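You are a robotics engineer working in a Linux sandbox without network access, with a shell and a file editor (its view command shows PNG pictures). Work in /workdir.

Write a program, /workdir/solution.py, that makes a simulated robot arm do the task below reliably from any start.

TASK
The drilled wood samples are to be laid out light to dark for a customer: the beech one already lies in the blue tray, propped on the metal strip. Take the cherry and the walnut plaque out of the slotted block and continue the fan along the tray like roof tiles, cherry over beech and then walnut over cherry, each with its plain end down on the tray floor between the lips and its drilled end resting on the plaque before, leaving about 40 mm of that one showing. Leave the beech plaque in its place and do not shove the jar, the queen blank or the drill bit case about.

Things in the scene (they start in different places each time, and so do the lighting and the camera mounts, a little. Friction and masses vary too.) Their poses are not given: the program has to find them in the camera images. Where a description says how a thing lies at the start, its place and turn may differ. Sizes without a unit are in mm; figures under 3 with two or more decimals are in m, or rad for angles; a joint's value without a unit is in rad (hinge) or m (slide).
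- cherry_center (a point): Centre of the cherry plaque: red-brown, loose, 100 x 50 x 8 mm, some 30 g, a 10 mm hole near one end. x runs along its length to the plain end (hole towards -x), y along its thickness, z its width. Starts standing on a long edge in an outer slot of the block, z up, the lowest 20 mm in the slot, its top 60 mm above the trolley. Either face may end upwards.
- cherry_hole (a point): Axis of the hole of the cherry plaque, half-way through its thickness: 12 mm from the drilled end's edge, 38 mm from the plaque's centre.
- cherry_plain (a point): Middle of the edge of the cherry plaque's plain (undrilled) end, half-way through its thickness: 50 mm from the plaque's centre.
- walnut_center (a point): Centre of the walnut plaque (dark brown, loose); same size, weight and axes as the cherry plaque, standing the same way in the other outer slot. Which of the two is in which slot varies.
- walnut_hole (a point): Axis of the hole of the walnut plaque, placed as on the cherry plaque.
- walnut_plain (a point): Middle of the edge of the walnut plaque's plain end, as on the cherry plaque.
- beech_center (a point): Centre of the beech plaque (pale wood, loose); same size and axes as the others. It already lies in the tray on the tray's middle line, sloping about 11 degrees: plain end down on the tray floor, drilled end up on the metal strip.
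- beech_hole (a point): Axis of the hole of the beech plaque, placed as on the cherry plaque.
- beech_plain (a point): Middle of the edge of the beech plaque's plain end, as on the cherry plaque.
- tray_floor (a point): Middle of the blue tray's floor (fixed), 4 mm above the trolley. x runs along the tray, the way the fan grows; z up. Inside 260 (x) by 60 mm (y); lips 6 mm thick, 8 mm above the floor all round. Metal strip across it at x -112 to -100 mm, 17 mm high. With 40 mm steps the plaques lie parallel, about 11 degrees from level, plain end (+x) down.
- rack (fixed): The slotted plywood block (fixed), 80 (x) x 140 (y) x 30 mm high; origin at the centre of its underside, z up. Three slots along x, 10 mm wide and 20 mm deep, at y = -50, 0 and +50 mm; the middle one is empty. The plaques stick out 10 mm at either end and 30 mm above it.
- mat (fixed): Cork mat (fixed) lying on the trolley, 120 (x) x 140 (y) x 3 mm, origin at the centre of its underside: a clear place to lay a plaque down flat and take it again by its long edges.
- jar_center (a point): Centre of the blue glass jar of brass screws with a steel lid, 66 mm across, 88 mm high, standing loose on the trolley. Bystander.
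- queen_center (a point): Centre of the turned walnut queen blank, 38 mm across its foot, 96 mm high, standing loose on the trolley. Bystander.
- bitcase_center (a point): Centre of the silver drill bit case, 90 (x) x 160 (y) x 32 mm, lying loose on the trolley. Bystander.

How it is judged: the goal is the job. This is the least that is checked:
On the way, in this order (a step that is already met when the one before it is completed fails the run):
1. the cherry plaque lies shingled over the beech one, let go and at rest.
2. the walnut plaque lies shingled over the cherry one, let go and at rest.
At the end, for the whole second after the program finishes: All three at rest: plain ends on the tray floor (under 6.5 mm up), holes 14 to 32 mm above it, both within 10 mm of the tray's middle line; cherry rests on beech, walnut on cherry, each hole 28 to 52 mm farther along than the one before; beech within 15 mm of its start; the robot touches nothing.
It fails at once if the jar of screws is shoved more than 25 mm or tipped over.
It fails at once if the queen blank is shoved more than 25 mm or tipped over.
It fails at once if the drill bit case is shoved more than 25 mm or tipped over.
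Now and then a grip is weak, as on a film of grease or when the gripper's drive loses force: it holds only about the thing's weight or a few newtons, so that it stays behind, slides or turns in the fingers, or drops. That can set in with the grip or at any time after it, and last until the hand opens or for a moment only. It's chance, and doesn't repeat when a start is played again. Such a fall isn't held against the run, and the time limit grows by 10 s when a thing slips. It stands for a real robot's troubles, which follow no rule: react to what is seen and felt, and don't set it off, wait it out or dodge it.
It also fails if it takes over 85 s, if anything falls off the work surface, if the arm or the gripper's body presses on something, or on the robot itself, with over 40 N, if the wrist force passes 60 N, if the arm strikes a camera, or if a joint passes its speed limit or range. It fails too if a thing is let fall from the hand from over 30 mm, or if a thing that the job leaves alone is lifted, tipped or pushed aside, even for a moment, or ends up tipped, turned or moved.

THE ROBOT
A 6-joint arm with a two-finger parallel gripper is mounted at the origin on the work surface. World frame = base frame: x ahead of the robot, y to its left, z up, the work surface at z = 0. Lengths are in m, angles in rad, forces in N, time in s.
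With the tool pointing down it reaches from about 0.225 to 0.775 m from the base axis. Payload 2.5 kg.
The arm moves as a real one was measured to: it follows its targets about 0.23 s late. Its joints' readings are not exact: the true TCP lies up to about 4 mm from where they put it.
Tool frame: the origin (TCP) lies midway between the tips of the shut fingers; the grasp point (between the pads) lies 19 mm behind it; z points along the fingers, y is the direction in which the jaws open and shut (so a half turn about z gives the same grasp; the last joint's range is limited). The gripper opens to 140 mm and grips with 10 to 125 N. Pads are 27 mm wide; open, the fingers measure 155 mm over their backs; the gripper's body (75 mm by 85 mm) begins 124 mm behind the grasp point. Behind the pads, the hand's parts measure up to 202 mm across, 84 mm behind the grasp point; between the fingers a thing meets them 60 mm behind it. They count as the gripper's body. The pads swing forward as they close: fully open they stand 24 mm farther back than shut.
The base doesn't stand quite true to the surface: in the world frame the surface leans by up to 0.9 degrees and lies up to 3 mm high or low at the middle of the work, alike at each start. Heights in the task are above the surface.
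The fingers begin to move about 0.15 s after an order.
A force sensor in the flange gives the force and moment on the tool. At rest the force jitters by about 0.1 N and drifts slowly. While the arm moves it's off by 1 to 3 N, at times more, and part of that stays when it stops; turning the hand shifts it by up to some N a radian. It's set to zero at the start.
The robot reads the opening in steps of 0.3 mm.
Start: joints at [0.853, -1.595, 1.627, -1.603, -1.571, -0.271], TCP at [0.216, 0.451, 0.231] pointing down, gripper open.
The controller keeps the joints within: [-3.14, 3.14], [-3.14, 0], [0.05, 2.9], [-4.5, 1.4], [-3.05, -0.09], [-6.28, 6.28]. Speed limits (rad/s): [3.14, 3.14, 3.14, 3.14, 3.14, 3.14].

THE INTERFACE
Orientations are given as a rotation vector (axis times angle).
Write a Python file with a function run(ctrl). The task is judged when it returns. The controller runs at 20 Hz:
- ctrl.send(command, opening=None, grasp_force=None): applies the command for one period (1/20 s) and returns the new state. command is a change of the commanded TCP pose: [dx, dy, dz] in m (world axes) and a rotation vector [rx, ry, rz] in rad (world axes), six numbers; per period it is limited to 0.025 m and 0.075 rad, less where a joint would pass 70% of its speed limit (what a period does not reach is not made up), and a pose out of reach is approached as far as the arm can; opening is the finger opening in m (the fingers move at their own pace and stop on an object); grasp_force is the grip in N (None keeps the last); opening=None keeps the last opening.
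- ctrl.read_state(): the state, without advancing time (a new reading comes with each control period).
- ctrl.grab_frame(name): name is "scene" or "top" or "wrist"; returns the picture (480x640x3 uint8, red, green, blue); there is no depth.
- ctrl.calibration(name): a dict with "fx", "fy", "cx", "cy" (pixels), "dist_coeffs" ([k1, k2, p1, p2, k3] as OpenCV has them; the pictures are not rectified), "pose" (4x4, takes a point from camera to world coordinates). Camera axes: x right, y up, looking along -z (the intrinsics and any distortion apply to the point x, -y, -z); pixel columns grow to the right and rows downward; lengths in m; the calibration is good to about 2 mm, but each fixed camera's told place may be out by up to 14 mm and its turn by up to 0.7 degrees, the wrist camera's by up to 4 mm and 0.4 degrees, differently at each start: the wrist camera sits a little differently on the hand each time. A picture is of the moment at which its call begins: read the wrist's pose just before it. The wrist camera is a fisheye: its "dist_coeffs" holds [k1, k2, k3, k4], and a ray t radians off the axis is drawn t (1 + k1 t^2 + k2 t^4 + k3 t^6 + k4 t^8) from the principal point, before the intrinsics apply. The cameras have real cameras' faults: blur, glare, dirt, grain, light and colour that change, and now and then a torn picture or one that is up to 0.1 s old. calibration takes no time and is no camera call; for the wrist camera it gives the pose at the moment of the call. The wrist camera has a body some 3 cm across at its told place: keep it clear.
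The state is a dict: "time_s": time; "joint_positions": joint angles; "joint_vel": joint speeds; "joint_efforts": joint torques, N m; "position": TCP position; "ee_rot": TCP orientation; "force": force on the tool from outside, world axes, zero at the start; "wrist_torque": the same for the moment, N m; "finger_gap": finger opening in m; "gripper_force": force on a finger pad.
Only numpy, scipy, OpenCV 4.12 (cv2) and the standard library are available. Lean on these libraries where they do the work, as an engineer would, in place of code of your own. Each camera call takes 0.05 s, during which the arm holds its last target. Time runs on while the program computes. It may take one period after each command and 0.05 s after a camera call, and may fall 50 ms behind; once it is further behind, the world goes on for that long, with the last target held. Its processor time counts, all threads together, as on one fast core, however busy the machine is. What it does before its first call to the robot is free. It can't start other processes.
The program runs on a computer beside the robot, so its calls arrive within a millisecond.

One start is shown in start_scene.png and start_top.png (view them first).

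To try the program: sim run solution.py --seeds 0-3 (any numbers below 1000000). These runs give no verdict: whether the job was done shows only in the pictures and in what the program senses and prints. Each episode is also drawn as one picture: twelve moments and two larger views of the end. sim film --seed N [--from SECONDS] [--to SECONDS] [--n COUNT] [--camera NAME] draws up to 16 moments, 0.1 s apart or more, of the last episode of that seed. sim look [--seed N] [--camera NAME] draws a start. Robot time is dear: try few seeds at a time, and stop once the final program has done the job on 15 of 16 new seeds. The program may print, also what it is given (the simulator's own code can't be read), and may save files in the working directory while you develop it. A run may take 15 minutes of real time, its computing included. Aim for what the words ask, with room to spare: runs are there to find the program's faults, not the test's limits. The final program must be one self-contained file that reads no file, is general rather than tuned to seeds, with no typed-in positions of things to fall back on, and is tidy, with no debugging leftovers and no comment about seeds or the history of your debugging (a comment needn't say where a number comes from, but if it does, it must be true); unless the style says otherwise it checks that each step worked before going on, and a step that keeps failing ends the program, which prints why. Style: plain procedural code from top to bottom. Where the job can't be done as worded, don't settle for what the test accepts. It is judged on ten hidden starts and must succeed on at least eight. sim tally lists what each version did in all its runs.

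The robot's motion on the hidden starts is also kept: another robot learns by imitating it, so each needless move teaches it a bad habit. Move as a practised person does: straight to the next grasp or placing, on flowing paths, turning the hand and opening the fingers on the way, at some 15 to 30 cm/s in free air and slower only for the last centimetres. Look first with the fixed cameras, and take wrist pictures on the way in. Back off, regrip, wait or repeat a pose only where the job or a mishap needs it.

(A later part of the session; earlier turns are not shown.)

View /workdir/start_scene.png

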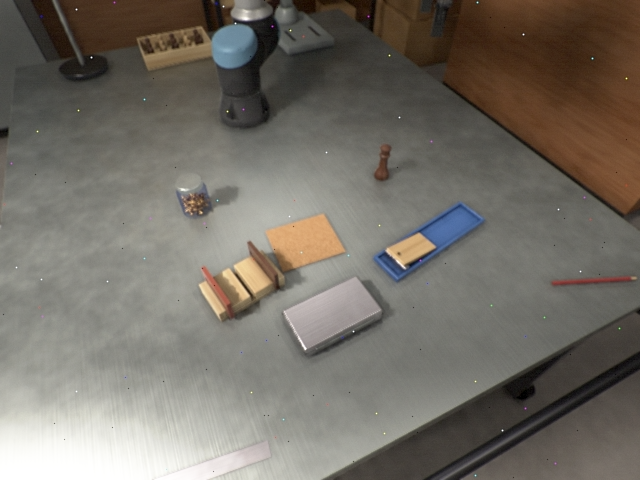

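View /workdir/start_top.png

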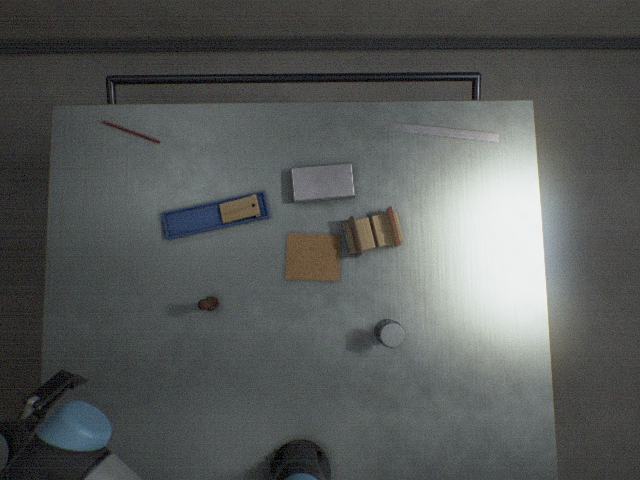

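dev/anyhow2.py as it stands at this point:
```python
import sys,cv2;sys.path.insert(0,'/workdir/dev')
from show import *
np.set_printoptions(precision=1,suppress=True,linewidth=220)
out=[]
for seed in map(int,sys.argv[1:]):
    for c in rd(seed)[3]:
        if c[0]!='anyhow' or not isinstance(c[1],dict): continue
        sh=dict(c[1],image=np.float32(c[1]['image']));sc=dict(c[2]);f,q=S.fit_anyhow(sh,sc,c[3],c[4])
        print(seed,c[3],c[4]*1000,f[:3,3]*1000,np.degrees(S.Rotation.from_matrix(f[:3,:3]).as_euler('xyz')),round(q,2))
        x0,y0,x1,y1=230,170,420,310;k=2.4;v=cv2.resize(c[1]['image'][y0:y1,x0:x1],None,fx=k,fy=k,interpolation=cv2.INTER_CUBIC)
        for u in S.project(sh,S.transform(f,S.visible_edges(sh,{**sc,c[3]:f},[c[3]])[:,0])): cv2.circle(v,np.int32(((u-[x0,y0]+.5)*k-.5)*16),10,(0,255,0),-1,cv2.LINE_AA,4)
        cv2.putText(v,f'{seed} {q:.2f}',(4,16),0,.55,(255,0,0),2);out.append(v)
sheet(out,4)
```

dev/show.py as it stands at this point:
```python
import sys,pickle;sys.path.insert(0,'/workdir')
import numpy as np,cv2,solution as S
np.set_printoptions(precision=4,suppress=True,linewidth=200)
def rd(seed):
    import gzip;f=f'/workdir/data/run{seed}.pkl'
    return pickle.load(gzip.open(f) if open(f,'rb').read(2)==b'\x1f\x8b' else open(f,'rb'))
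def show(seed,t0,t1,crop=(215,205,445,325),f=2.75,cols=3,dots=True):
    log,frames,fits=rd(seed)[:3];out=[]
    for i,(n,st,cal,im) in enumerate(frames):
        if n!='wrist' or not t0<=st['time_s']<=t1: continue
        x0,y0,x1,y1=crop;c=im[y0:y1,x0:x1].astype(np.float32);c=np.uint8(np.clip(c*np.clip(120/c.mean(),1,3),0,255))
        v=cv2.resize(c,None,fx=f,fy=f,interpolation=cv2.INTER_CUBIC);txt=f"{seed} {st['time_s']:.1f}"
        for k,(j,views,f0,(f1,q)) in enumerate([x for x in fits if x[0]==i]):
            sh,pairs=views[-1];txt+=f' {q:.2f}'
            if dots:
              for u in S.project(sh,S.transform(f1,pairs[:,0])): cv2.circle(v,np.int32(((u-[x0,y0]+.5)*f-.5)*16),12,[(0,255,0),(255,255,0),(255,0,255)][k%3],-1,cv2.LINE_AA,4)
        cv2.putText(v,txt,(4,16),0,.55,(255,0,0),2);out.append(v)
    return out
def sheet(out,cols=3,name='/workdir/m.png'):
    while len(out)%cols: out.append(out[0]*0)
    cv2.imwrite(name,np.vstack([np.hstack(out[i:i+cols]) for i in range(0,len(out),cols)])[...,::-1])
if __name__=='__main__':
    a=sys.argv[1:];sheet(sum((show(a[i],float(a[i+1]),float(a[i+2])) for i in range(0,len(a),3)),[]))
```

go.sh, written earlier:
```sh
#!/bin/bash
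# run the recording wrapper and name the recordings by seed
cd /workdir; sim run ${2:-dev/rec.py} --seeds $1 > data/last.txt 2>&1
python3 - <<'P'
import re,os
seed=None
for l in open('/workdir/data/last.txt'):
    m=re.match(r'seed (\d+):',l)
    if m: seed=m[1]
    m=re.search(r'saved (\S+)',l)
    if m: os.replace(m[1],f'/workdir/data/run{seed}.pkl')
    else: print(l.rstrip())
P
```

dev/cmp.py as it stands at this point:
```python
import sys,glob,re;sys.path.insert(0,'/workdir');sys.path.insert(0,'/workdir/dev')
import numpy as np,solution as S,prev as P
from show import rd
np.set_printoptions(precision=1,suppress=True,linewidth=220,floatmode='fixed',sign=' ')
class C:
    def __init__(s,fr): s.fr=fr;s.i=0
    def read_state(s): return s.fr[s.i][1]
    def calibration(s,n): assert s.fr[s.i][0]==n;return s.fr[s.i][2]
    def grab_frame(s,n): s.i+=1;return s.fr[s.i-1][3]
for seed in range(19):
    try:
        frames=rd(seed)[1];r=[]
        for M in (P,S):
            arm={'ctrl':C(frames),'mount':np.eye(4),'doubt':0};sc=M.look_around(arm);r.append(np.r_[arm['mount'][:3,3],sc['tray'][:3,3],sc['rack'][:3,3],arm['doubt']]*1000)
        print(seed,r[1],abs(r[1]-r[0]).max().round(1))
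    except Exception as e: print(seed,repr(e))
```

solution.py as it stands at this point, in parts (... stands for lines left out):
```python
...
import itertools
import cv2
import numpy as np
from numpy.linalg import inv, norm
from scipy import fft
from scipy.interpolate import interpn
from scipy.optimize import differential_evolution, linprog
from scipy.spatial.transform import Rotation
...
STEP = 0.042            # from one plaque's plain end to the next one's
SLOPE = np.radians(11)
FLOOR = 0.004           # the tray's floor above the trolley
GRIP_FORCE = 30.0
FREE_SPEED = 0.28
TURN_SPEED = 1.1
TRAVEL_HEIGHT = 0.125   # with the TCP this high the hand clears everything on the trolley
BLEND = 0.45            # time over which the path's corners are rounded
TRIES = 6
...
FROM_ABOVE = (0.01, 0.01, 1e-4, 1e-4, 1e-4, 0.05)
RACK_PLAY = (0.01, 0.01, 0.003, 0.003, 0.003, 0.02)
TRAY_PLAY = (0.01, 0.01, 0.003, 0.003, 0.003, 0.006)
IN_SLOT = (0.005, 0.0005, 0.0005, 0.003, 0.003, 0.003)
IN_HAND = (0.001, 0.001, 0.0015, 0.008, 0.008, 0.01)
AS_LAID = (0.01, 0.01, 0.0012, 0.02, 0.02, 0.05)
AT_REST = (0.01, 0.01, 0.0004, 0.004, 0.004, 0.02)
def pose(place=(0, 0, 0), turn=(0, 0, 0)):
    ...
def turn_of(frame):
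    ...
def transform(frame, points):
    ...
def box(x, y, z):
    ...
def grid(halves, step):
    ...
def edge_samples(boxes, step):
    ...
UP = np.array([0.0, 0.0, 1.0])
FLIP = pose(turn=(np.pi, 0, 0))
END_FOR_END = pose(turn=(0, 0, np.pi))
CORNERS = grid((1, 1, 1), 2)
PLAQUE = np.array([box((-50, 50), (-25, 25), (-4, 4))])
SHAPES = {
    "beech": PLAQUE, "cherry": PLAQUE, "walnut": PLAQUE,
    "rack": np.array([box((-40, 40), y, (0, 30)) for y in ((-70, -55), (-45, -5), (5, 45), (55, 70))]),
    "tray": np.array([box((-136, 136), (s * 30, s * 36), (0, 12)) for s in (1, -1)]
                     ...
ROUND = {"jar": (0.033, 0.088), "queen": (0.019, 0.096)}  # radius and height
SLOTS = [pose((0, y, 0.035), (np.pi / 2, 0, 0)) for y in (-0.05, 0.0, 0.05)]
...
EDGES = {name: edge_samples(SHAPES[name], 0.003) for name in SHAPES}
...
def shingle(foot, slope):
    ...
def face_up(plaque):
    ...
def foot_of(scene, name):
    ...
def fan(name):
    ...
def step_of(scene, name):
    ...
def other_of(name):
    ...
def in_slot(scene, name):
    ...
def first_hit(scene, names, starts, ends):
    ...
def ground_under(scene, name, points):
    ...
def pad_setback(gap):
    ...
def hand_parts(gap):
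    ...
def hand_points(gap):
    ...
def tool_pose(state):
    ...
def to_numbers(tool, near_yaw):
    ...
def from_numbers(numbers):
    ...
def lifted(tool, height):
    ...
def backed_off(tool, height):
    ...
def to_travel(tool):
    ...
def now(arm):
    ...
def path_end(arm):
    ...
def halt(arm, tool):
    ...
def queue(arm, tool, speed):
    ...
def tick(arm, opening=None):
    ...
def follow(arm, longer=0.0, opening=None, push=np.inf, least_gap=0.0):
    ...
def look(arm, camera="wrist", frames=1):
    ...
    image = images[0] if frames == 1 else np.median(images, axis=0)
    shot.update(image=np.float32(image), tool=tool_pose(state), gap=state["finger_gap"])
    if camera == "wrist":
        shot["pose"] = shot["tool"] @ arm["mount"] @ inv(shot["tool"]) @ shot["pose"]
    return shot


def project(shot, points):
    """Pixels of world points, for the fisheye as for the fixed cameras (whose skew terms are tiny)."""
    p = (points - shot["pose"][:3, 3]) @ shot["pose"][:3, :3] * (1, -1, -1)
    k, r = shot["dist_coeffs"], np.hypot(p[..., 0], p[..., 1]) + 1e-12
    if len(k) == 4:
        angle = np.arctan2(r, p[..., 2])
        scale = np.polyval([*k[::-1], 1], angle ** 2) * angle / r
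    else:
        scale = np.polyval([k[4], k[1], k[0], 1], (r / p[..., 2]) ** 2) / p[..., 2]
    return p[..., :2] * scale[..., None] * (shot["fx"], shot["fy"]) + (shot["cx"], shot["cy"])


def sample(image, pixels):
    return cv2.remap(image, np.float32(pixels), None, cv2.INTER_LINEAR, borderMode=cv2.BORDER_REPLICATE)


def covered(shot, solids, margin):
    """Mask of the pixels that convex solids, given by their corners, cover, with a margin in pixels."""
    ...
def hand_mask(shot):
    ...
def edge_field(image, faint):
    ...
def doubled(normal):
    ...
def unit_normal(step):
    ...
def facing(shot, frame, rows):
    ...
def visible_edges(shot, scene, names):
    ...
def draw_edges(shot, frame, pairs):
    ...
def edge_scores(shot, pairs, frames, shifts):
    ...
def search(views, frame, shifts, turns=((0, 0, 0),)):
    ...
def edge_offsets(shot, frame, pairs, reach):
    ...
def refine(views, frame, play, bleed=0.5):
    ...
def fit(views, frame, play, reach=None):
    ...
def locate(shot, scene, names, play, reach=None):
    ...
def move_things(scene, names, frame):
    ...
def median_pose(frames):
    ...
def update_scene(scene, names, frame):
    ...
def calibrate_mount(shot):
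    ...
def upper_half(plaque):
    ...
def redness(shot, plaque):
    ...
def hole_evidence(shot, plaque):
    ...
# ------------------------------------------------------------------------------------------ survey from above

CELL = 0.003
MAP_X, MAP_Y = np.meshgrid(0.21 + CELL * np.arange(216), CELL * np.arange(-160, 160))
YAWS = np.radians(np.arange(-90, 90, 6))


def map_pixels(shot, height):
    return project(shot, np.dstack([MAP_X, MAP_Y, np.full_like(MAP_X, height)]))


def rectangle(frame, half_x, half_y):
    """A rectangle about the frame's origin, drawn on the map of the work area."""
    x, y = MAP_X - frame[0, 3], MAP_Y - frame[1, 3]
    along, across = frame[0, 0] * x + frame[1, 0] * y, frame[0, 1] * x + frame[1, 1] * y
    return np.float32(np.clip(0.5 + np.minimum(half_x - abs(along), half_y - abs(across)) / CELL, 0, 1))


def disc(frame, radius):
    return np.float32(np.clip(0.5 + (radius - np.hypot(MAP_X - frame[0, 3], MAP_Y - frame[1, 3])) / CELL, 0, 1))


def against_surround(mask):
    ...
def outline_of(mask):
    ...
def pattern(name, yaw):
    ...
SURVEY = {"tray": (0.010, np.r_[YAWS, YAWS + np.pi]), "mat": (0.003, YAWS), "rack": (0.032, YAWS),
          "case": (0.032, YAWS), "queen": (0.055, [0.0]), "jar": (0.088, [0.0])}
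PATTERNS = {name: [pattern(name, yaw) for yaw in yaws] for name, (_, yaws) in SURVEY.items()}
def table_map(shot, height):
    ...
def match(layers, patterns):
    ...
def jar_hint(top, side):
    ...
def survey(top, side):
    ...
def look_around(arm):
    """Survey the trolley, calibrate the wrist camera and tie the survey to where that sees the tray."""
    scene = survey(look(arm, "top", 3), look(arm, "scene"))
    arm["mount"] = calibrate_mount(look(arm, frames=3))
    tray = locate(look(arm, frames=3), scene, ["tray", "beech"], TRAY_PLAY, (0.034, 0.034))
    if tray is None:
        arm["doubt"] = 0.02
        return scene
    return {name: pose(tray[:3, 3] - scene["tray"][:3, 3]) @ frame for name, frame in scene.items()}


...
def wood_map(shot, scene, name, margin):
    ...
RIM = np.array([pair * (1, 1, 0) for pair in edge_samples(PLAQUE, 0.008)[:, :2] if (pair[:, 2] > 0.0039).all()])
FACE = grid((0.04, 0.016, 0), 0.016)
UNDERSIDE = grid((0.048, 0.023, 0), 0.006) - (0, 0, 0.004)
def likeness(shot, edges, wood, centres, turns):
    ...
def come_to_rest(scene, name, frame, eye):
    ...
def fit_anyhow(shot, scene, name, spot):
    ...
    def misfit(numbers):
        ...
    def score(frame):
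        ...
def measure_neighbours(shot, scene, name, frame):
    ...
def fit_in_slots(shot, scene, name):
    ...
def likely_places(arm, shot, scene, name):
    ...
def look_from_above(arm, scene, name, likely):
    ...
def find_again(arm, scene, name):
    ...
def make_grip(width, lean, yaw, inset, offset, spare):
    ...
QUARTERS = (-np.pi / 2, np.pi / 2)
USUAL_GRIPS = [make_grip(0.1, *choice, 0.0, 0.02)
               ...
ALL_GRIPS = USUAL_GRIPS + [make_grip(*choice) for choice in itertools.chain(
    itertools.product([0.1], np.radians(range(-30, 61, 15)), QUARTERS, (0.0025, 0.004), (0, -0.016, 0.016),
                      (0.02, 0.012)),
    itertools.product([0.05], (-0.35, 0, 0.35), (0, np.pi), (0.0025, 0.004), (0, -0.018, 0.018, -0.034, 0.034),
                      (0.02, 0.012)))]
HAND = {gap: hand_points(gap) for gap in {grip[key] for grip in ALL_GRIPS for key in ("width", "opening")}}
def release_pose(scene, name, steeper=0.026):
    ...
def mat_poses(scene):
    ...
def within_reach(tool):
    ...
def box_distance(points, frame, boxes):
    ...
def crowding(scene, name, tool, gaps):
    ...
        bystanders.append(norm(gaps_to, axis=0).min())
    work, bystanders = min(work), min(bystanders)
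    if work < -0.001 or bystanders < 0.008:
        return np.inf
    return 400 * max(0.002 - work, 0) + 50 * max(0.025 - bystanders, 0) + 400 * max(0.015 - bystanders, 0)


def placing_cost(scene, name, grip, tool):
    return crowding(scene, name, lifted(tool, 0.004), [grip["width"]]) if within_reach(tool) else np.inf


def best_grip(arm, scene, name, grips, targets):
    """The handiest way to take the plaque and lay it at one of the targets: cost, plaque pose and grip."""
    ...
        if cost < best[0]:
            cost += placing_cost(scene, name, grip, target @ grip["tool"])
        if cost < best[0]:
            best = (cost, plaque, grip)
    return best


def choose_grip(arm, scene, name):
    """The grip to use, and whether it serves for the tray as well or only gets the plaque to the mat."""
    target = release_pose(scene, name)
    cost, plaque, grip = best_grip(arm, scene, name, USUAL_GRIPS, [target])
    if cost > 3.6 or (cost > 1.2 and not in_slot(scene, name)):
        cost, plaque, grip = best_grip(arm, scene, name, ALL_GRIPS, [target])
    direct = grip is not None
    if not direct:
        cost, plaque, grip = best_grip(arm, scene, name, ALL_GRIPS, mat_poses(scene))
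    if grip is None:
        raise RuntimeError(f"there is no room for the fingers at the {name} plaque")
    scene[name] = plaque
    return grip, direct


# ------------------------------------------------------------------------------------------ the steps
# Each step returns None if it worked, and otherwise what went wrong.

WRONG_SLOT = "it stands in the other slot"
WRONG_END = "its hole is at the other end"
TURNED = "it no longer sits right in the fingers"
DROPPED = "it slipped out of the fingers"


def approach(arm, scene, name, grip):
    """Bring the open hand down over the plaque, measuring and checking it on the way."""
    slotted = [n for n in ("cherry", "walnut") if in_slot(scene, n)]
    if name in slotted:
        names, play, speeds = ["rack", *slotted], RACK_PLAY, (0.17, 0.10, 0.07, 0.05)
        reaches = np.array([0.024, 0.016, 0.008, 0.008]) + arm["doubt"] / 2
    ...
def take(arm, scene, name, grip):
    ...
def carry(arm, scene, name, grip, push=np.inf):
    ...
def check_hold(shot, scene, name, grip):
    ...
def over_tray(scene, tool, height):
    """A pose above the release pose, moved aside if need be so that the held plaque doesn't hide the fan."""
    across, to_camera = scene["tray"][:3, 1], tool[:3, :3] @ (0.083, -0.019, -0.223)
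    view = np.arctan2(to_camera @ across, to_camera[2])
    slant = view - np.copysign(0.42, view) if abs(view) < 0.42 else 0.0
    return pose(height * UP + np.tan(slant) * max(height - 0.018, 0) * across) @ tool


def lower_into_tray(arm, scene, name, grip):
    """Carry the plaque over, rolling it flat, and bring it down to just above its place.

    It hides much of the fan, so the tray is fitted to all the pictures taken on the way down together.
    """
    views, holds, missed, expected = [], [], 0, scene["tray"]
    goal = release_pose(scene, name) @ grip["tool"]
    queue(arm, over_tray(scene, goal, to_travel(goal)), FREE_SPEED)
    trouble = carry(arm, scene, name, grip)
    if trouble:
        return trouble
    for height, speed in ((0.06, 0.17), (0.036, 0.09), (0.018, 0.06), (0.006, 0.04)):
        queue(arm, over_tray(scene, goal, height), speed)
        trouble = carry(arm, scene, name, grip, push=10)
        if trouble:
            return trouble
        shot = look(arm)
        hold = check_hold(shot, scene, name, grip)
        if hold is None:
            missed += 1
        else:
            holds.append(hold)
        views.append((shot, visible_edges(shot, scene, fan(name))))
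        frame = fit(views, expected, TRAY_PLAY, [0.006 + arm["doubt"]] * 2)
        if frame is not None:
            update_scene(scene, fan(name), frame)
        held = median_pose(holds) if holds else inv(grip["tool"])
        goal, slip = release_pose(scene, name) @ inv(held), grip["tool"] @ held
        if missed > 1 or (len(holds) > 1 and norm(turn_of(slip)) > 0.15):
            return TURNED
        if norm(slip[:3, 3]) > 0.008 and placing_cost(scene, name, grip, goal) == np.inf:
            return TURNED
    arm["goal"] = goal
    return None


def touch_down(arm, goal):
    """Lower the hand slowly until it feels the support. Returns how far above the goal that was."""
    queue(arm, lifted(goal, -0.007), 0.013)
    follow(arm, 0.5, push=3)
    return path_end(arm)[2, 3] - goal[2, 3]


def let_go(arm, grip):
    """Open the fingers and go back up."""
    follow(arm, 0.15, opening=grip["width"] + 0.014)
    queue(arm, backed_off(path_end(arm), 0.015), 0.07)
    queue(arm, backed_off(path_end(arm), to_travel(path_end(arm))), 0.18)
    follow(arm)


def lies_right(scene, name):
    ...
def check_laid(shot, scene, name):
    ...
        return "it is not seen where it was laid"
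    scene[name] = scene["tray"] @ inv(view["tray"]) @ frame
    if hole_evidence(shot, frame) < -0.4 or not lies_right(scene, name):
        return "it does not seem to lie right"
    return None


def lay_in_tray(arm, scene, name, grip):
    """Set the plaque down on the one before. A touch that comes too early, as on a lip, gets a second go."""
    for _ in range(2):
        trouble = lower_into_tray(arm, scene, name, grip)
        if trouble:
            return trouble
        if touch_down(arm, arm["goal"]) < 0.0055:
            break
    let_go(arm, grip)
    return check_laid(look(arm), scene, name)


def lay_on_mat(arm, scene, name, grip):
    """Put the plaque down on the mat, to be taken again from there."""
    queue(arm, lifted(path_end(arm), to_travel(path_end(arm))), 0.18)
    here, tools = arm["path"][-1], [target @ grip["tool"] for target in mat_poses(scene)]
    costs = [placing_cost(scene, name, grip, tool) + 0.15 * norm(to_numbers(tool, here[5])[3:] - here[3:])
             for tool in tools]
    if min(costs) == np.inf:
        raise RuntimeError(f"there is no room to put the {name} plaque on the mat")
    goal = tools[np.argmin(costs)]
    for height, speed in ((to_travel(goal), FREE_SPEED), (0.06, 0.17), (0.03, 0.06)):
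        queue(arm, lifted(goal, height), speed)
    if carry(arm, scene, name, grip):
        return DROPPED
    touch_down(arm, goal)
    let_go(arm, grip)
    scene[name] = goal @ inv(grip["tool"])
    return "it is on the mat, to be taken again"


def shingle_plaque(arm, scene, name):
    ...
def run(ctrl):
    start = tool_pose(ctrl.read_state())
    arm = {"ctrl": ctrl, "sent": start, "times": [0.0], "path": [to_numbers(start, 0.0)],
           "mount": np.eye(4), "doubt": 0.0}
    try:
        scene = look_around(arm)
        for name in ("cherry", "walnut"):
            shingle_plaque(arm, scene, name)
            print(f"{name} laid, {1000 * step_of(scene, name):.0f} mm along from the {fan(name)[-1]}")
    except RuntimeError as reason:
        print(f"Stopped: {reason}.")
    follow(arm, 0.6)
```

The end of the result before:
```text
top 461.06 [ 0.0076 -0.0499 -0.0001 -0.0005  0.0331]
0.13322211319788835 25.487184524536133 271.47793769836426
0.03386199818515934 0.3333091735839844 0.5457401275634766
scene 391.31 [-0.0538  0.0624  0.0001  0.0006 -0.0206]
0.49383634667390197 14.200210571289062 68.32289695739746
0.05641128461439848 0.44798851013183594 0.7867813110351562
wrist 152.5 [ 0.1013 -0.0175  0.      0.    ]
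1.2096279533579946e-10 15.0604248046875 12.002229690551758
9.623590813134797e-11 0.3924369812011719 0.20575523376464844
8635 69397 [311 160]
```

```bash
cd /workdir && cp solution.py dev/prev.py && python3 - <<'E'
s=open('solution.py').read()
def rep(a,b):
    global s
    assert s.count(a)==1,(s.count(a),a)
    s=s.replace(a,b)
def between(a,b,new):
    global s
    i=s.index(a);j=s.index(b,i);s=s[:i]+new+s[j:]
between('def project(','def sample(','''def to_camera(shot, points):
    """World points in the camera's axes as OpenCV has them."""
    return (points - shot["pose"][:3, 3]) @ shot["pose"][:3, :3] * (1, -1, -1)


def lens(shot):
    matrix = np.array([[shot["fx"], 0, shot["cx"]], [0, shot["fy"], shot["cy"]], [0, 0, 1]])
    return matrix, np.array(shot["dist_coeffs"], float)


def is_fisheye(shot):
    return len(shot["dist_coeffs"]) == 4


def project(shot, points):
    """Pixels of world points, in an array of any shape."""
    local = to_camera(shot, points).reshape(-1, 1, 3)
    if local.size == 0:
        return points[..., :2]
    if is_fisheye(shot):
        pixels = cv2.fisheye.distortPoints(local[..., :2] / np.maximum(local[..., 2:], 1e-4), *lens(shot))
    else:
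        pixels, _ = cv2.projectPoints(local, np.zeros(3), np.zeros(3), *lens(shot))
    return pixels.reshape(*points.shape[:-1], 2)


''')
between('def map_pixels','def rectangle','''def map_pixels(shot, height):
    """For each cell of a map of the work area at the given height, the pixel that shows it."""
    if is_fisheye(shot):
        return project(shot, np.dstack([MAP_X, MAP_Y, np.full_like(MAP_X, height)]))
    corner = np.array([MAP_X[0, 0], MAP_Y[0, 0], height])
    origin, next_column, next_row = to_camera(shot, corner + CELL * np.eye(3, k=-1))
    cell_to_ray = np.c_[next_column - origin, next_row - origin, origin]
    return cv2.initUndistortRectifyMap(*lens(shot), inv(cell_to_ray), np.eye(3), MAP_X.shape[::-1], cv2.CV_32FC2)[0]


''')
rep('''    across, to_camera = scene["tray"][:3, 1], tool[:3, :3] @ (0.083, -0.019, -0.223)
    view = np.arctan2(to_camera @ across, to_camera[2])
''','''    across, camera = scene["tray"][:3, 1], tool[:3, :3] @ CAMERA
    view = np.arctan2(camera @ across, camera[2])
''')
rep('''TRIES = 6
''','''TRIES = 6
CAMERA = (0.083, -0.019, -0.223)  # the wrist camera's rough place in the tool frame
''')
between('def placing_cost','def choose_grip','''def taking_cost(scene, name, grip, tool):
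    cost = crowding(scene, name, tool, [grip["width"], grip["opening"]])
    return cost + crowding(scene, name, backed_off(tool, 0.03), [grip["opening"]]) if cost < np.inf else cost


def placing_cost(scene, name, grip, tool):
    return crowding(scene, name, lifted(tool, 0.004), [grip["width"]]) if within_reach(tool) else np.inf


def best_grip(arm, scene, name, grips, targets):
    """The handiest way to take the plaque and lay it at one of the targets: cost, plaque pose and grip."""
    here, options = arm["path"][-1], []
    for grip, plaque in itertools.product(grips, (scene[name], scene[name] @ FLIP)):
        if within_reach(plaque @ grip["tool"]):
            take_at = to_numbers(plaque @ grip["tool"], here[5])
            put_at = np.array([to_numbers(target @ grip["tool"], take_at[5]) for target in targets])
            turning = norm(take_at[3:] - here[3:]) + norm(put_at[:, 3:] - take_at[3:], axis=1)
            leaning = norm(take_at[3:5]) ** 2 + norm(put_at[:, 3:5], axis=1) ** 2
            options.append((grip["cost"] + 0.15 * turning + leaning, plaque, grip))
    best = (np.inf, None, None)
    for costs, plaque, grip in sorted(options, key=lambda option: option[0].min()):
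        if costs.min() >= best[0]:
            break
        for cost, target in zip(costs + taking_cost(scene, name, grip, plaque @ grip["tool"]), targets):
            if cost < best[0]:
                cost += placing_cost(scene, name, grip, target @ grip["tool"])
            if cost < best[0]:
                best = (cost, plaque, grip)
    return best


''')
rep('''DROPPED = "it slipped out of the fingers"
''','''DROPPED = "it slipped out of the fingers"
CAUGHT = "it touched down too early, as on a lip"
''')
td=s[s.index('def touch_down'):s.index('def let_go')]
rep(td,'')
rep('def lower_into_tray',td+'def lower_into_tray')
rep("and bring it down to just above its place.","and lower it until it touches down in its place.")
rep('''    arm["goal"] = goal
    return None
''','''    if scene["tray"] is not expected:
        arm["doubt"] = 0.0
    return CAUGHT if touch_down(arm, goal) > 0.0033 else None
''')
between('def lay_in_tray','def lay_on_mat','''def lay_in_tray(arm, scene, name, grip):
    """Set the plaque down on the one before, with a second go if it catches on something."""
    trouble = lower_into_tray(arm, scene, name, grip)
    if trouble == CAUGHT:
        print(f"{name}: {trouble}")
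        trouble = lower_into_tray(arm, scene, name, grip)
    if trouble not in (None, CAUGHT):
        return trouble
    let_go(arm, grip)
    return check_laid(look(arm), scene, name)


''')
between('    arm = {"ctrl"','    try:','''    arm = {
        "ctrl": ctrl,
        "sent": start,                    # the pose commanded so far
        "path": [to_numbers(start, 0.0)],
        "times": [0.0],                   # when each pose of the path is due
        "mount": np.eye(4),               # correction to the wrist camera's told pose
        "doubt": 0.02,                    # how much wider to search until the wrist camera has seen the tray
    }
''')
rep('''    if tray is None:
        arm["doubt"] = 0.02
        return scene
''','''    if tray is None:
        return scene
    arm["doubt"] = 0.0
''')
open('solution.py','w').write(s)
E
sed -i 's/for seed in range(19)/for seed in range(12,24)/' dev/cmp.py; python3 dev/cmp.py; python3 dev/anyhow2.py 12 15 19; python3 dev/mc.py | tail -15; python3 -m pyflakes solution.py; awk 'length>120' solution.py; wc -l solution.py
```

```text
12 [  -2.5    1.3    1.5  602.9  265.3   -0.0  518.5 -243.9   -0.0    0.0] 0.1
13 [  -0.9   -1.5    1.1  646.5  254.5    0.0  502.6 -225.6    0.0    0.0] 0.1
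14 [   0.3    0.2   -0.1  627.8  293.6    0.0  537.3 -207.4   -0.0    0.0] 20.0
15 [  -1.5    4.5    1.9  645.5  252.9    1.1  568.0 -229.4    1.1    0.0] 0.0
16 [   0.9    1.3    1.6  598.7  253.6    1.4  518.5 -238.2    1.4    0.0] 0.0
17 [  -3.3    1.0    2.4  638.1  204.4    1.8  495.8 -291.9    1.8    0.0] 0.1
18 [   1.2    0.2    2.1  549.6  206.9    0.8  584.4 -230.6    0.8    0.0] 0.2
19 [  -0.5    3.0   -0.1  527.9  255.8    0.5  563.6 -237.9    0.5    0.0] 0.1
20 [  -1.0    0.5    0.5  553.4  170.3    1.5  582.5 -267.0    1.5    0.0] 0.1
21 [  -2.5    0.5    0.7  598.8  272.2    1.7  630.7 -212.1    1.7    0.0] 0.0
22 [   0.1    0.1   -2.2  599.7  212.1    1.8  594.3 -204.0    1.8    0.0] 0.1
23 [   0.0    0.3    3.5  555.7  224.0    0.0  604.4 -214.7    0.0    0.0] 20.0
12 cherry [ 501. -219.] [ 496.1 -229.6   36.5] [-0.  -0.1 -1. ] 1.75
12 walnut [ 537. -132.] [ 534.2 -143.9    4.8] [  0.    0.  -17.2] 1.63
12 walnut [579. -15.] [612.   -1.    7.5] [  0.   -0.  -85.4] 0.36
12 walnut [585.  12.] [584.6  19.3   7.5] [-0. -0.  6.] 0.33
12 walnut [570. -42.] [ 509.3 -100.2    7.2] [-2.5 -1.  73.5] 0.46
12 walnut [ 531. -132.] [ 521.4 -136.     5.2] [  0.    0.  -16.9] 1.64
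15 cherry [ 570. -201.] [ 579.9 -207.1   36.5] [-0.1  0.  -3.5] 1.71
15 walnut [ 582. -198.] [ 599.  -205.8   34.9] [-0.1 -0.  -7.6] 1.7
19 cherry [531. 249.] [531.8 231.2  16.2] [-0.5 11.  75.9] 1.78
19 walnut [528. 294.] [536.9 278.6  16.1] [-0.  10.7 77. ] 1.62
('direct', 'extra', -30, 'camup') 4
('direct', 'extra', 30, 'camdown') 1
('direct', 'extra', 45, 'camup') 1
('direct', 'usual', -30, 'camup') 16
('direct', 'usual', 30, 'camup') 13
('direct', 'usual', 35, 'camup') 29
('direct', 'usual', 40, 'camup') 36
('direct', 'usual', 45, 'camup') 192
('direct', 'usual', 50, 'camup') 3
('direct', 'usual', 55, 'camup') 2
('direct', 'usual', 60, 'camup') 3
[0.02312734 0.05694769 0.14264809 0.70988117]
1161 solution.py
```

```bash
cd /workdir && sim run solution.py --seeds 100-103
```

```text
seed 100: ran (21.72 s, 0.07 s of it while the program computed)
  peaks (forces smoothed over 0.04 s; joint_speed as a share of its limit): {'wrist_N': 19.63, 'joint_speed': 0.62}
  printed:
    cherry laid, 42 mm along from the beech
    walnut laid, 42 mm along from the cherry
seed 101: ran (22.95 s, 0.1 s of it while the program computed)
  peaks (forces smoothed over 0.04 s; joint_speed as a share of its limit): {'wrist_N': 15.38, 'joint_speed': 0.41}
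  printed:
    cherry laid, 42 mm along from the beech
    walnut laid, 42 mm along from the cherry
seed 102: ran (67.26 s, 9.01 s of it while the program computed)
  peaks (forces smoothed over 0.04 s; joint_speed as a share of its limit): {'wrist_N': 25.7, 'joint_speed': 0.51}
  printed:
    cherry laid, 42 mm along from the beech
    walnut: it is not seen where it was laid
    walnut: the wrist camera does not make it out
    walnut: the wrist camera does not make it out
    walnut: the wrist camera does not make it out
    walnut: the fingers did not close on it
    walnut: the fingers did not close on it
    Stopped: the walnut plaque is not in place after 6 tries.
seed 103: ran (23.36 s, 0.11 s of it while the program computed)
  peaks (forces smoothed over 0.04 s; joint_speed as a share of its limit): {'wrist_N': 17.31, 'joint_speed': 0.59}
  printed:
    cherry laid, 44 mm along from the beech
    walnut laid, 40 mm along from the cherry
seed 100 drawn, picture: /workdir/pics/film_52_100.png
seed 101 drawn, picture: /workdir/pics/film_52_101.png
seed 102 drawn, picture: /workdir/pics/film_52_102.png
seed 103 drawn, picture: /workdir/pics/film_52_103.png
4 run
```

View /workdir/pics/film_52_102.png

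```bash
cd /workdir && sim film --seed 102 --from 17.5 --to 24.5 --n 16 --camera wrist
```

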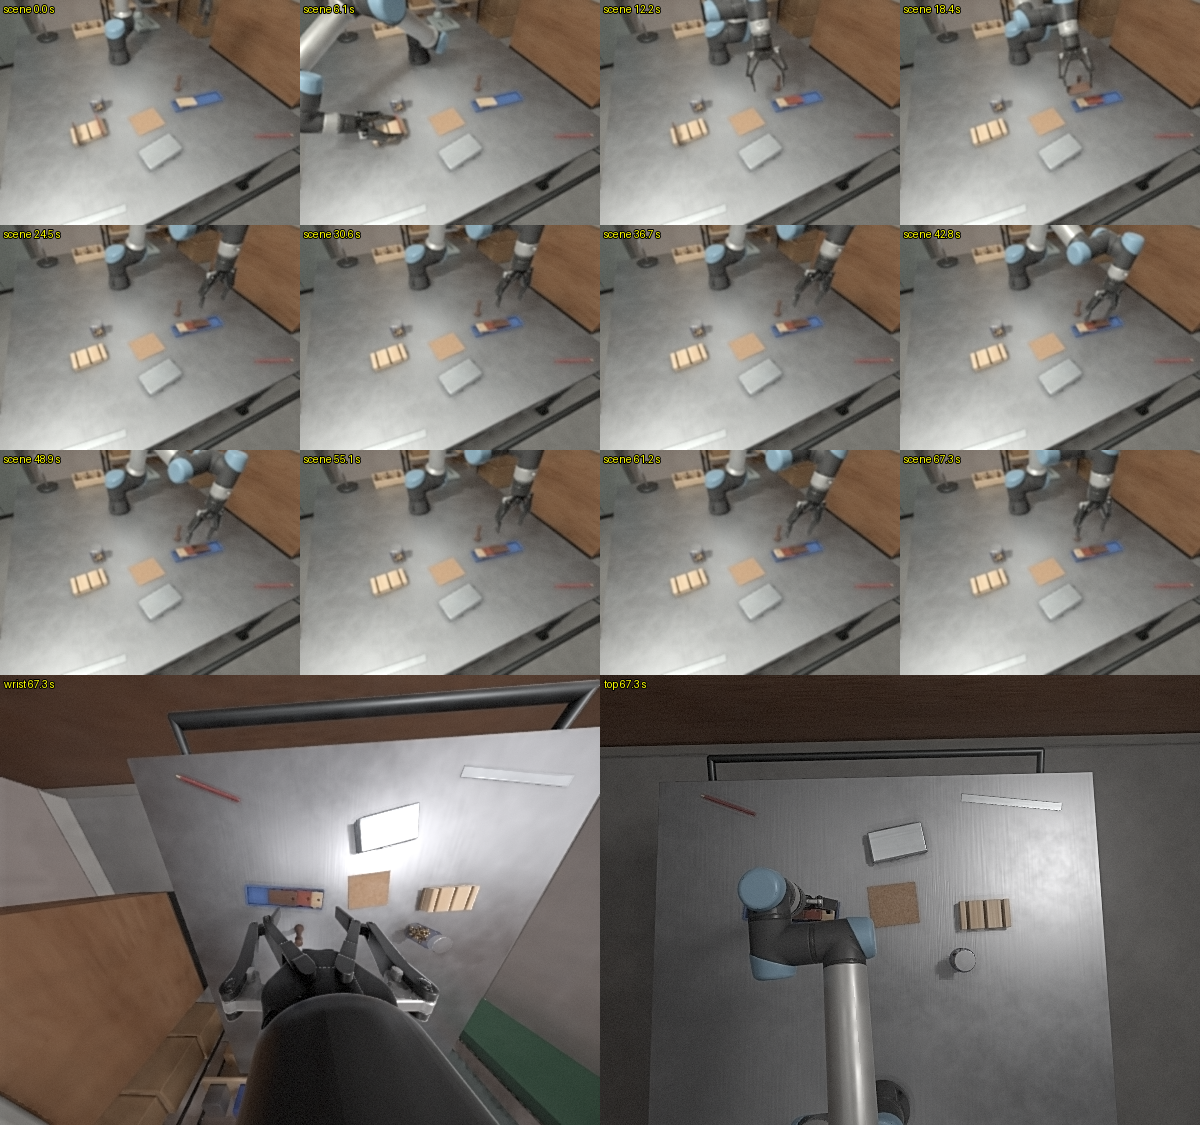

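```text
picture: /workdir/pics/part_3_102.png
```

```bash
cd /workdir && dev/go.sh 102
```

View /workdir/pics/part_3_102.png

```text
seed 102: ran (69.11 s, 9.21 s of it while the program computed)
  peaks (forces smoothed over 0.04 s; joint_speed as a share of its limit): {'wrist_N': 26.6, 'joint_speed': 0.51}
  printed:
     0.62 survey mount [-3.1  1.  -3.8] [561.2 260.9   0. ] [ 542.4 -295.7    0. ] [555.  246.3   0.1]
     0.62 plan cherry direct 120 lean 35 [ 0.  -0.8  0.6] cost 0.0 0 0
     4.67 approach - - [ 527.3 -304.7    1.7] [ 527.4 -303.9    1.6] hole 1.02 0.99
    10.43 touch 1.4
    10.43 lower [551.1 248.5   0.1] [551.5 248.6  -0.3] [551.5 248.5  -0.7] [551.5 248.5  -0.9] hold [-0.3  0.1 -0.5] [-0.2 -0.1 -0.3] [-0.4 -0.2 -0.3] [-0.4 -0.  -0.4]
    11.22 laid foot [27.6  0.2  4.1] [-0.3 11.  -0. ] hole 1.32
    11.22 cherry laid, 42 mm along from the beech
    11.22 plan walnut direct 120 lean 45 [ 0.  -0.7  0.7] cost 0.0 0 0
    14.47 approach [ 526.6 -301.7   -1.5] [ 526.8 -303.3    0.6] [ 526.8 -302.1   -0.2] [ 526.9 -303.3    1. ] hole 0.46 1.19 1.22 0.72
    20.57 touch 1.1
    20.57 lower [551.6 246.7  -0.8] [551.7 247.6  -0.3] [551.9 248.2   0.4] [551.9 248.2  -0.8] hold [ 0.5  0.2 -0.6] [ 0.4  0.1 -0.3] [ 0.4  0.1 -0.4] [ 0.5  0.1 -0.4]
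    21.38 laid foot [69.6  0.   4. ] [ 0. 11.  0.]
    21.38 walnut: it is not seen where it was laid
    24.77 anyhow [558. 294.] [557.7 328.8   7.2  -0.    0.   83.6] 0.35
    26.52 anyhow [549. 195.] [551.4 229.6  25.    0.5  11.   88.7] 1.34
    26.52 plan walnut direct 120 lean 0 [ 0. -1.  0.] cost 0.11 0 0
    28.57 approach [553.6 248.3  -0.5] [553.9 249.2  -0.1] [551.4 229.8  25. ] - - - hole 1.31 1.22
    28.57 walnut: the wrist camera does not make it out
    31.76 anyhow [546. 294.] [490.6 238.8   4.6   0.    0.   83.9] 0.29
    33.56 anyhow [546. 198.] [550.7 229.4  26.4  -0.6 -11.  -91. ] 1.33
    33.56 plan walnut direct 120 lean 0 [ 0. -1.  0.] cost 0.11 0 0
    35.61 approach [554.5 247.8   0.3] [554.9 249.2   1.1] [551.2 229.5  26.4] - [550.  232.3  25.9] [550.6 232.5  25.8] hole -1.3 1.3 1.36 1.22
    37.26 walnut: the fingers did not close on it
    40.69 anyhow [549. 285.] [489.7 228.4   4.6   0.    0.  -95.9] 0.28
    42.48 anyhow [549. 186.] [551.6 217.8  27.4  -0.6 -11.  -91.1] 1.34
    42.48 plan walnut direct 120 lean 0 [ 0. -1.  0.] cost 0.11 0 0
    44.53 approach - [555.1 241.7   1.4] [551.7 219.2  27.2] - - - hole -0.9 0.91
    44.53 walnut: the wrist camera does not make it out
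    47.59 anyhow [549. 285.] [489.7 229.1   4.6   0.    0.  -94.4] 0.27
    49.35 anyhow [549. 186.] [555.7 218.2  27.2   0.2  11.   86.6] 1.35
    49.35 plan walnut direct 120 lean 0 [ 0. -1.  0.] cost 0.11 0 0
    51.40 approach - [554.8 241.4   1.4] [559.4 218.   27.2] [559.9 219.6  26.9] - - hole 0.83 0.69 0.88
    53.00 walnut: the fingers did not close on it
    56.39 anyhow [552. 270.] [521.  267.5  26.9  72.5  -5.1 -93.8] 0.76
    58.02 anyhow [549. 177.] [558.  207.3  29.7  -0.1  11.   85.2] 1.39
    58.02 plan walnut direct 120 lean 0 [ 0. -1.  0.] cost 0.11 0 0
    60.02 approach - [554.3 240.6   1.9] [557.9 207.2  29.7] [558.3 208.9  29.3] - - hole 1.52 1.12 1.35
    61.67 walnut: the fingers did not close on it
    64.82 anyhow [552. 261.] [564.1 320.8   9.5  -0.    0.   85.1] 0.48
    66.71 anyhow [546. 171.] [556.1 199.7  31.2   0.1  11.   86. ] 1.27
    66.71 Stopped: the walnut plaque is not in place after 6 tries.
seed 102 drawn, picture: /workdir/pics/film_53_102.png
1 run
```

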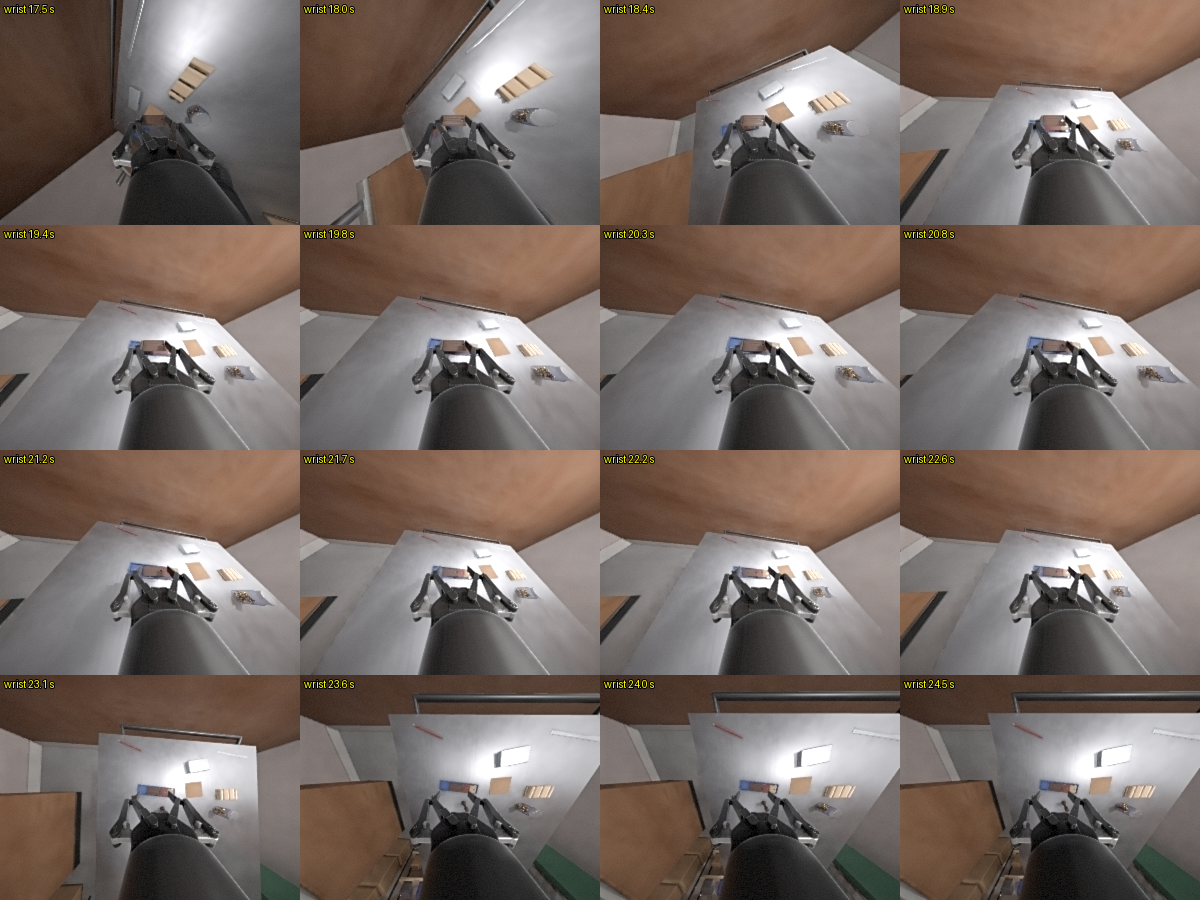

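```bash
cd /workdir && python3 - <<'E'
import sys;sys.path.insert(0,'dev')
from show import *
o=show(102,3.6,4.7)+show(102,11,11.3)+show(102,21.2,21.4)+show(102,21.2,21.4,dots=False)
for c in [c for c in rd(102)[3] if c[0]=='anyhow'][:2]:
    sh=dict(c[1],image=np.float32(c[1]['image']));w=S.wood_map(sh,c[2],c[3],1)
    for im in (c[1]['image'],np.uint8(np.dstack([w*255]*3))): o.append(cv2.resize(im[185:305,215:445],None,fx=2.75,fy=2.75,interpolation=cv2.INTER_CUBIC))
    f=c[5][0];col=np.log(S.sample(sh['image'],S.project(sh,S.transform(c[2]['tray']@S.shingle(.07,S.SLOPE),S.FACE)[None]))[0]+10);print(np.median(col,0))
    col=np.log(S.sample(sh['image'],S.project(sh,S.transform(c[2]['cherry'],S.grid((.005,.02,0),.005)-(.02,0,0))[None]))[0]+10);print(np.median(col,0))
    col=np.log(S.sample(sh['image'],S.project(sh,S.transform(c[2]['mat'],S.FACE)[None]))[0]+10);print(np.median(col,0))
sheet(o)
E
```

View /workdir/m.png

```text
[4.8403 4.8028 4.8186]
[5.0701 4.8967 4.9117]
[5.43   5.3367 5.2085]
[4.6783 4.5718 4.5011]
[4.9829 4.751  4.7736]
[5.4049 5.2971 5.1589]
```

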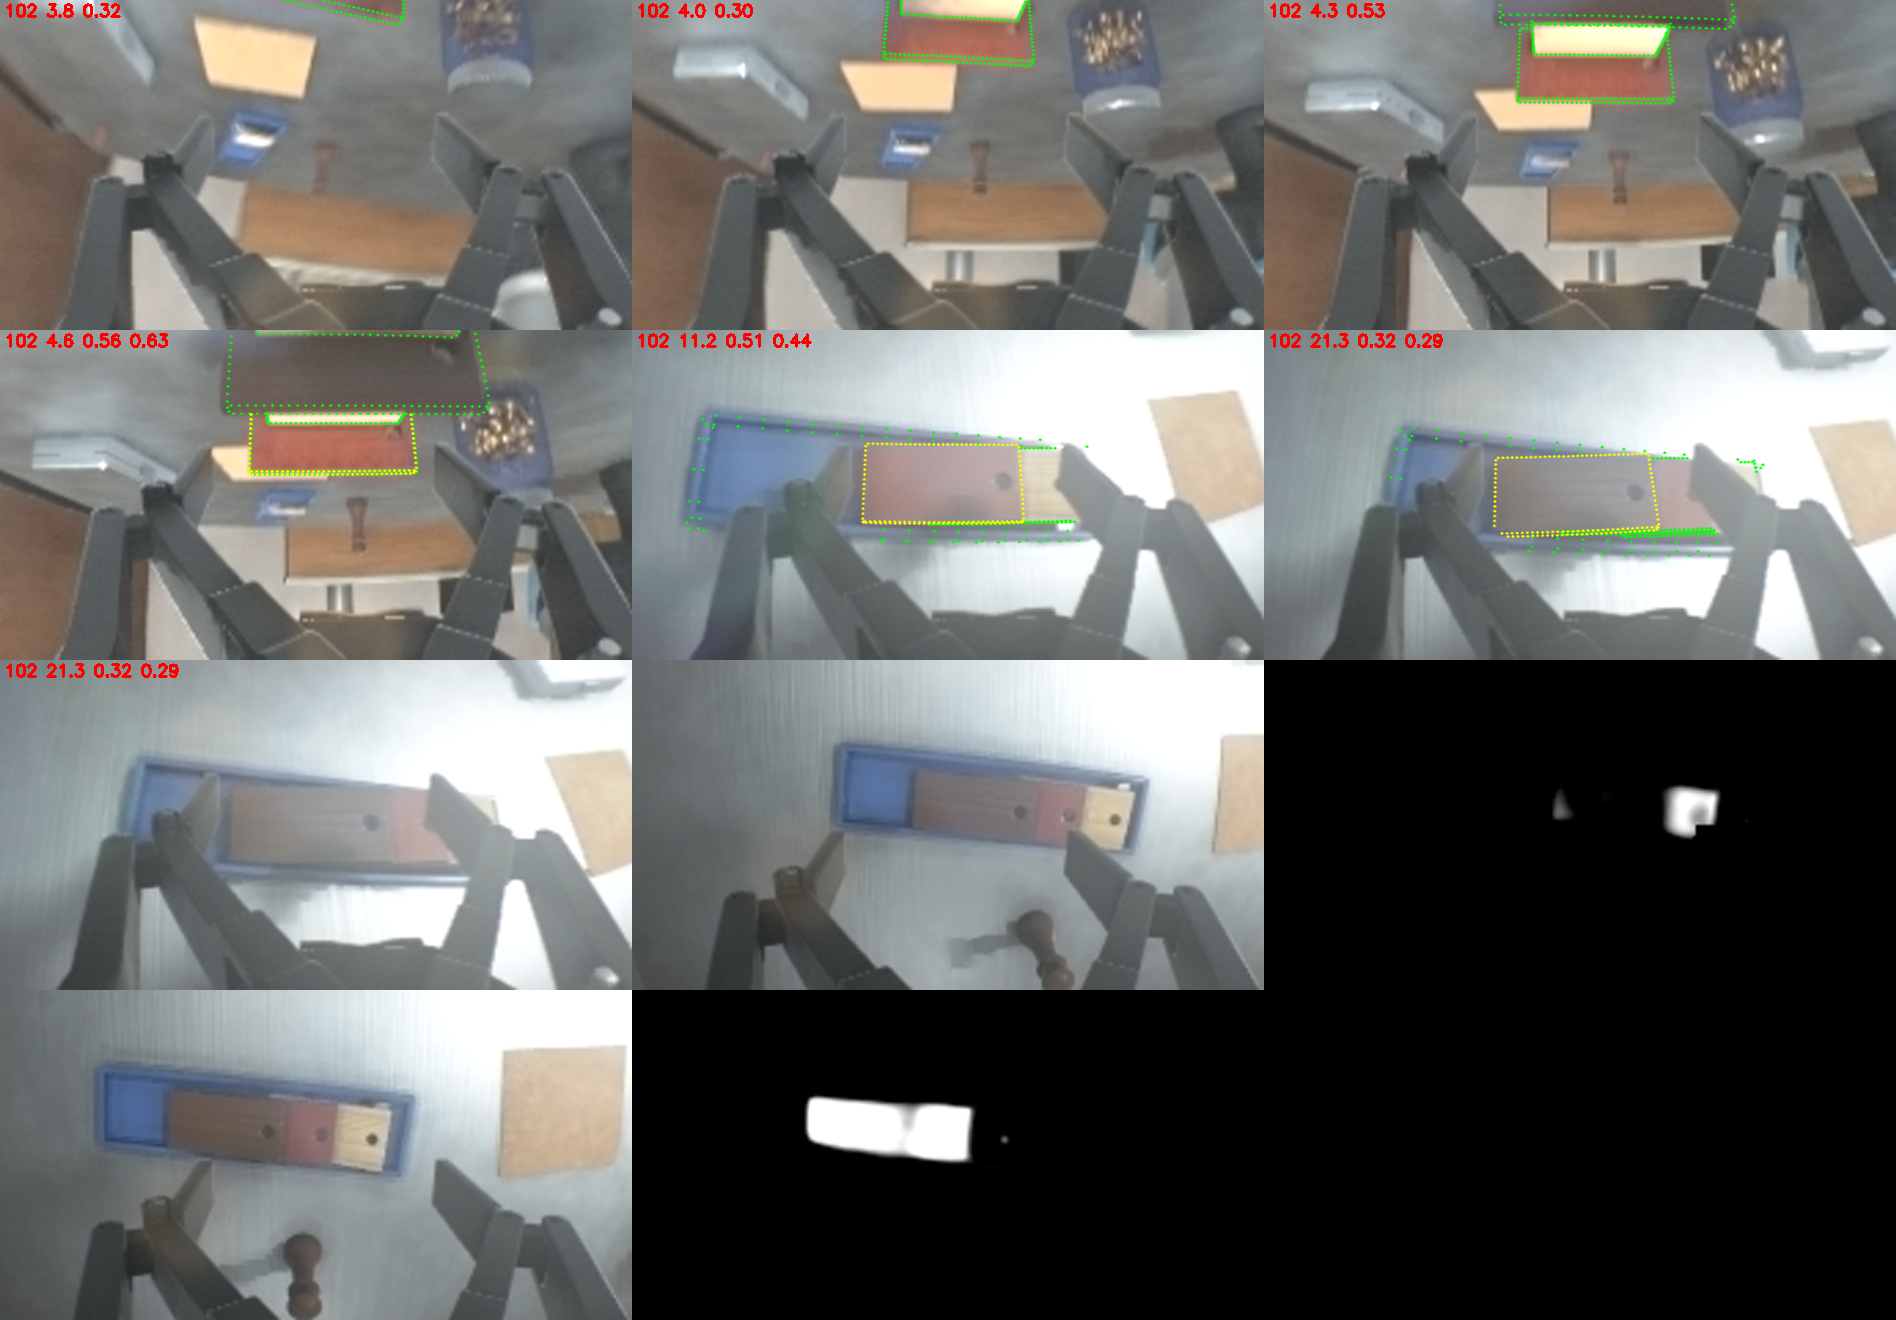

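```bash
cd /workdir && cat > dev/haze.py <<'E'
import sys,time;sys.path.insert(0,'/workdir/dev')
from show import *
def veil_of(shot):
    small=cv2.resize(shot["image"],None,fx=1/4,fy=1/4,interpolation=cv2.INTER_AREA)
    fingers=np.float32(S.covered(shot,S.transform(shot["tool"],S.hand_parts(shot["gap"])[:8]),0)[2::4,2::4,None])
    dark=cv2.erode(small,np.ones((7,7)))
    weight=fingers+1e-4*0
    v=(cv2.GaussianBlur(dark*fingers,(0,0),8)+1e-3*np.median(dark[fingers[...,0]>0],0))/(cv2.GaussianBlur(fingers,(0,0),8)[...,None]+1e-3)
    return v
if __name__=='__main__':
  for seed in [*range(12,24),102]:
    log,frames,fits=rd(seed)[:3];row=[]
    for i in sorted({f[0] for f in fits}):
        if frames[i][0]!='wrist': continue
        sh=[f for f in fits if f[0]==i][0][1][0][0];sh=dict(sh,image=np.float32(frames[i][3]))
        t=time.time();v=veil_of(sh);row.append(int(v[64,82].mean()))
    print(seed,*row[:32],round(time.time()-t,4))
E
python3 dev/haze.py
```

```text
12 9 9 10 7 5 5 21 17 18 13 14 6 9 8 8 9 7 7 6 8 18 17 16 16 16 17 16 20 16 19 17 20 0.0045
13 38 36 24 21 19 19 31 29 24 22 19 16 15 10 8 7 8 8 9 6 8 22 19 19 19 44 51 52 52 49 23 19 0.0045
14 10 12 14 19 15 14 14 14 11 10 30 0.0039
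15 56 59 19 17 19 16 23 30 34 30 29 16 16 16 15 14 22 18 18 19 29 32 31 28 29 14 14 14 14 13 0.0045
16 79 67 21 23 22 23 49 43 48 45 41 24 19 21 20 44 47 40 49 40 0.0053
17 24 23 6 5 4 4 6 9 7 7 7 6 6 4 5 7 8 6 6 10 0.0047
18 107 98 37 40 39 40 38 38 34 38 44 42 37 41 41 39 39 42 39 40 59 69 39 43 41 0.0047
19 69 71 31 30 35 33 46 44 55 39 36 39 38 41 38 38 42 37 38 35 29 30 32 66 57 55 53 41 0.0046
20 22 23 15 16 12 11 25 27 28 24 15 16 16 13 17 14 11 23 0.0043
21 4 4 6 6 6 5 20 20 16 13 15 7 6 6 5 6 5 6 6 6 18 19 33 34 33 29 30 31 32 27 26 27 0.0051
22 26 27 19 20 20 19 42 41 34 35 40 21 19 17 17 43 41 36 31 37 0.0048
23 46 43 24 24 24 24 25 26 26 24 23 31 33 32 26 30 28 30 29 28 26 27 27 22 28 30 26 29 33 34 31 30 0.0047
102 102 108 59 56 54 58 82 104 105 103 97 49 51 54 46 86 97 97 97 93 58 55 58 64 67 65 60 54 59 64 63 60 0.0047
```

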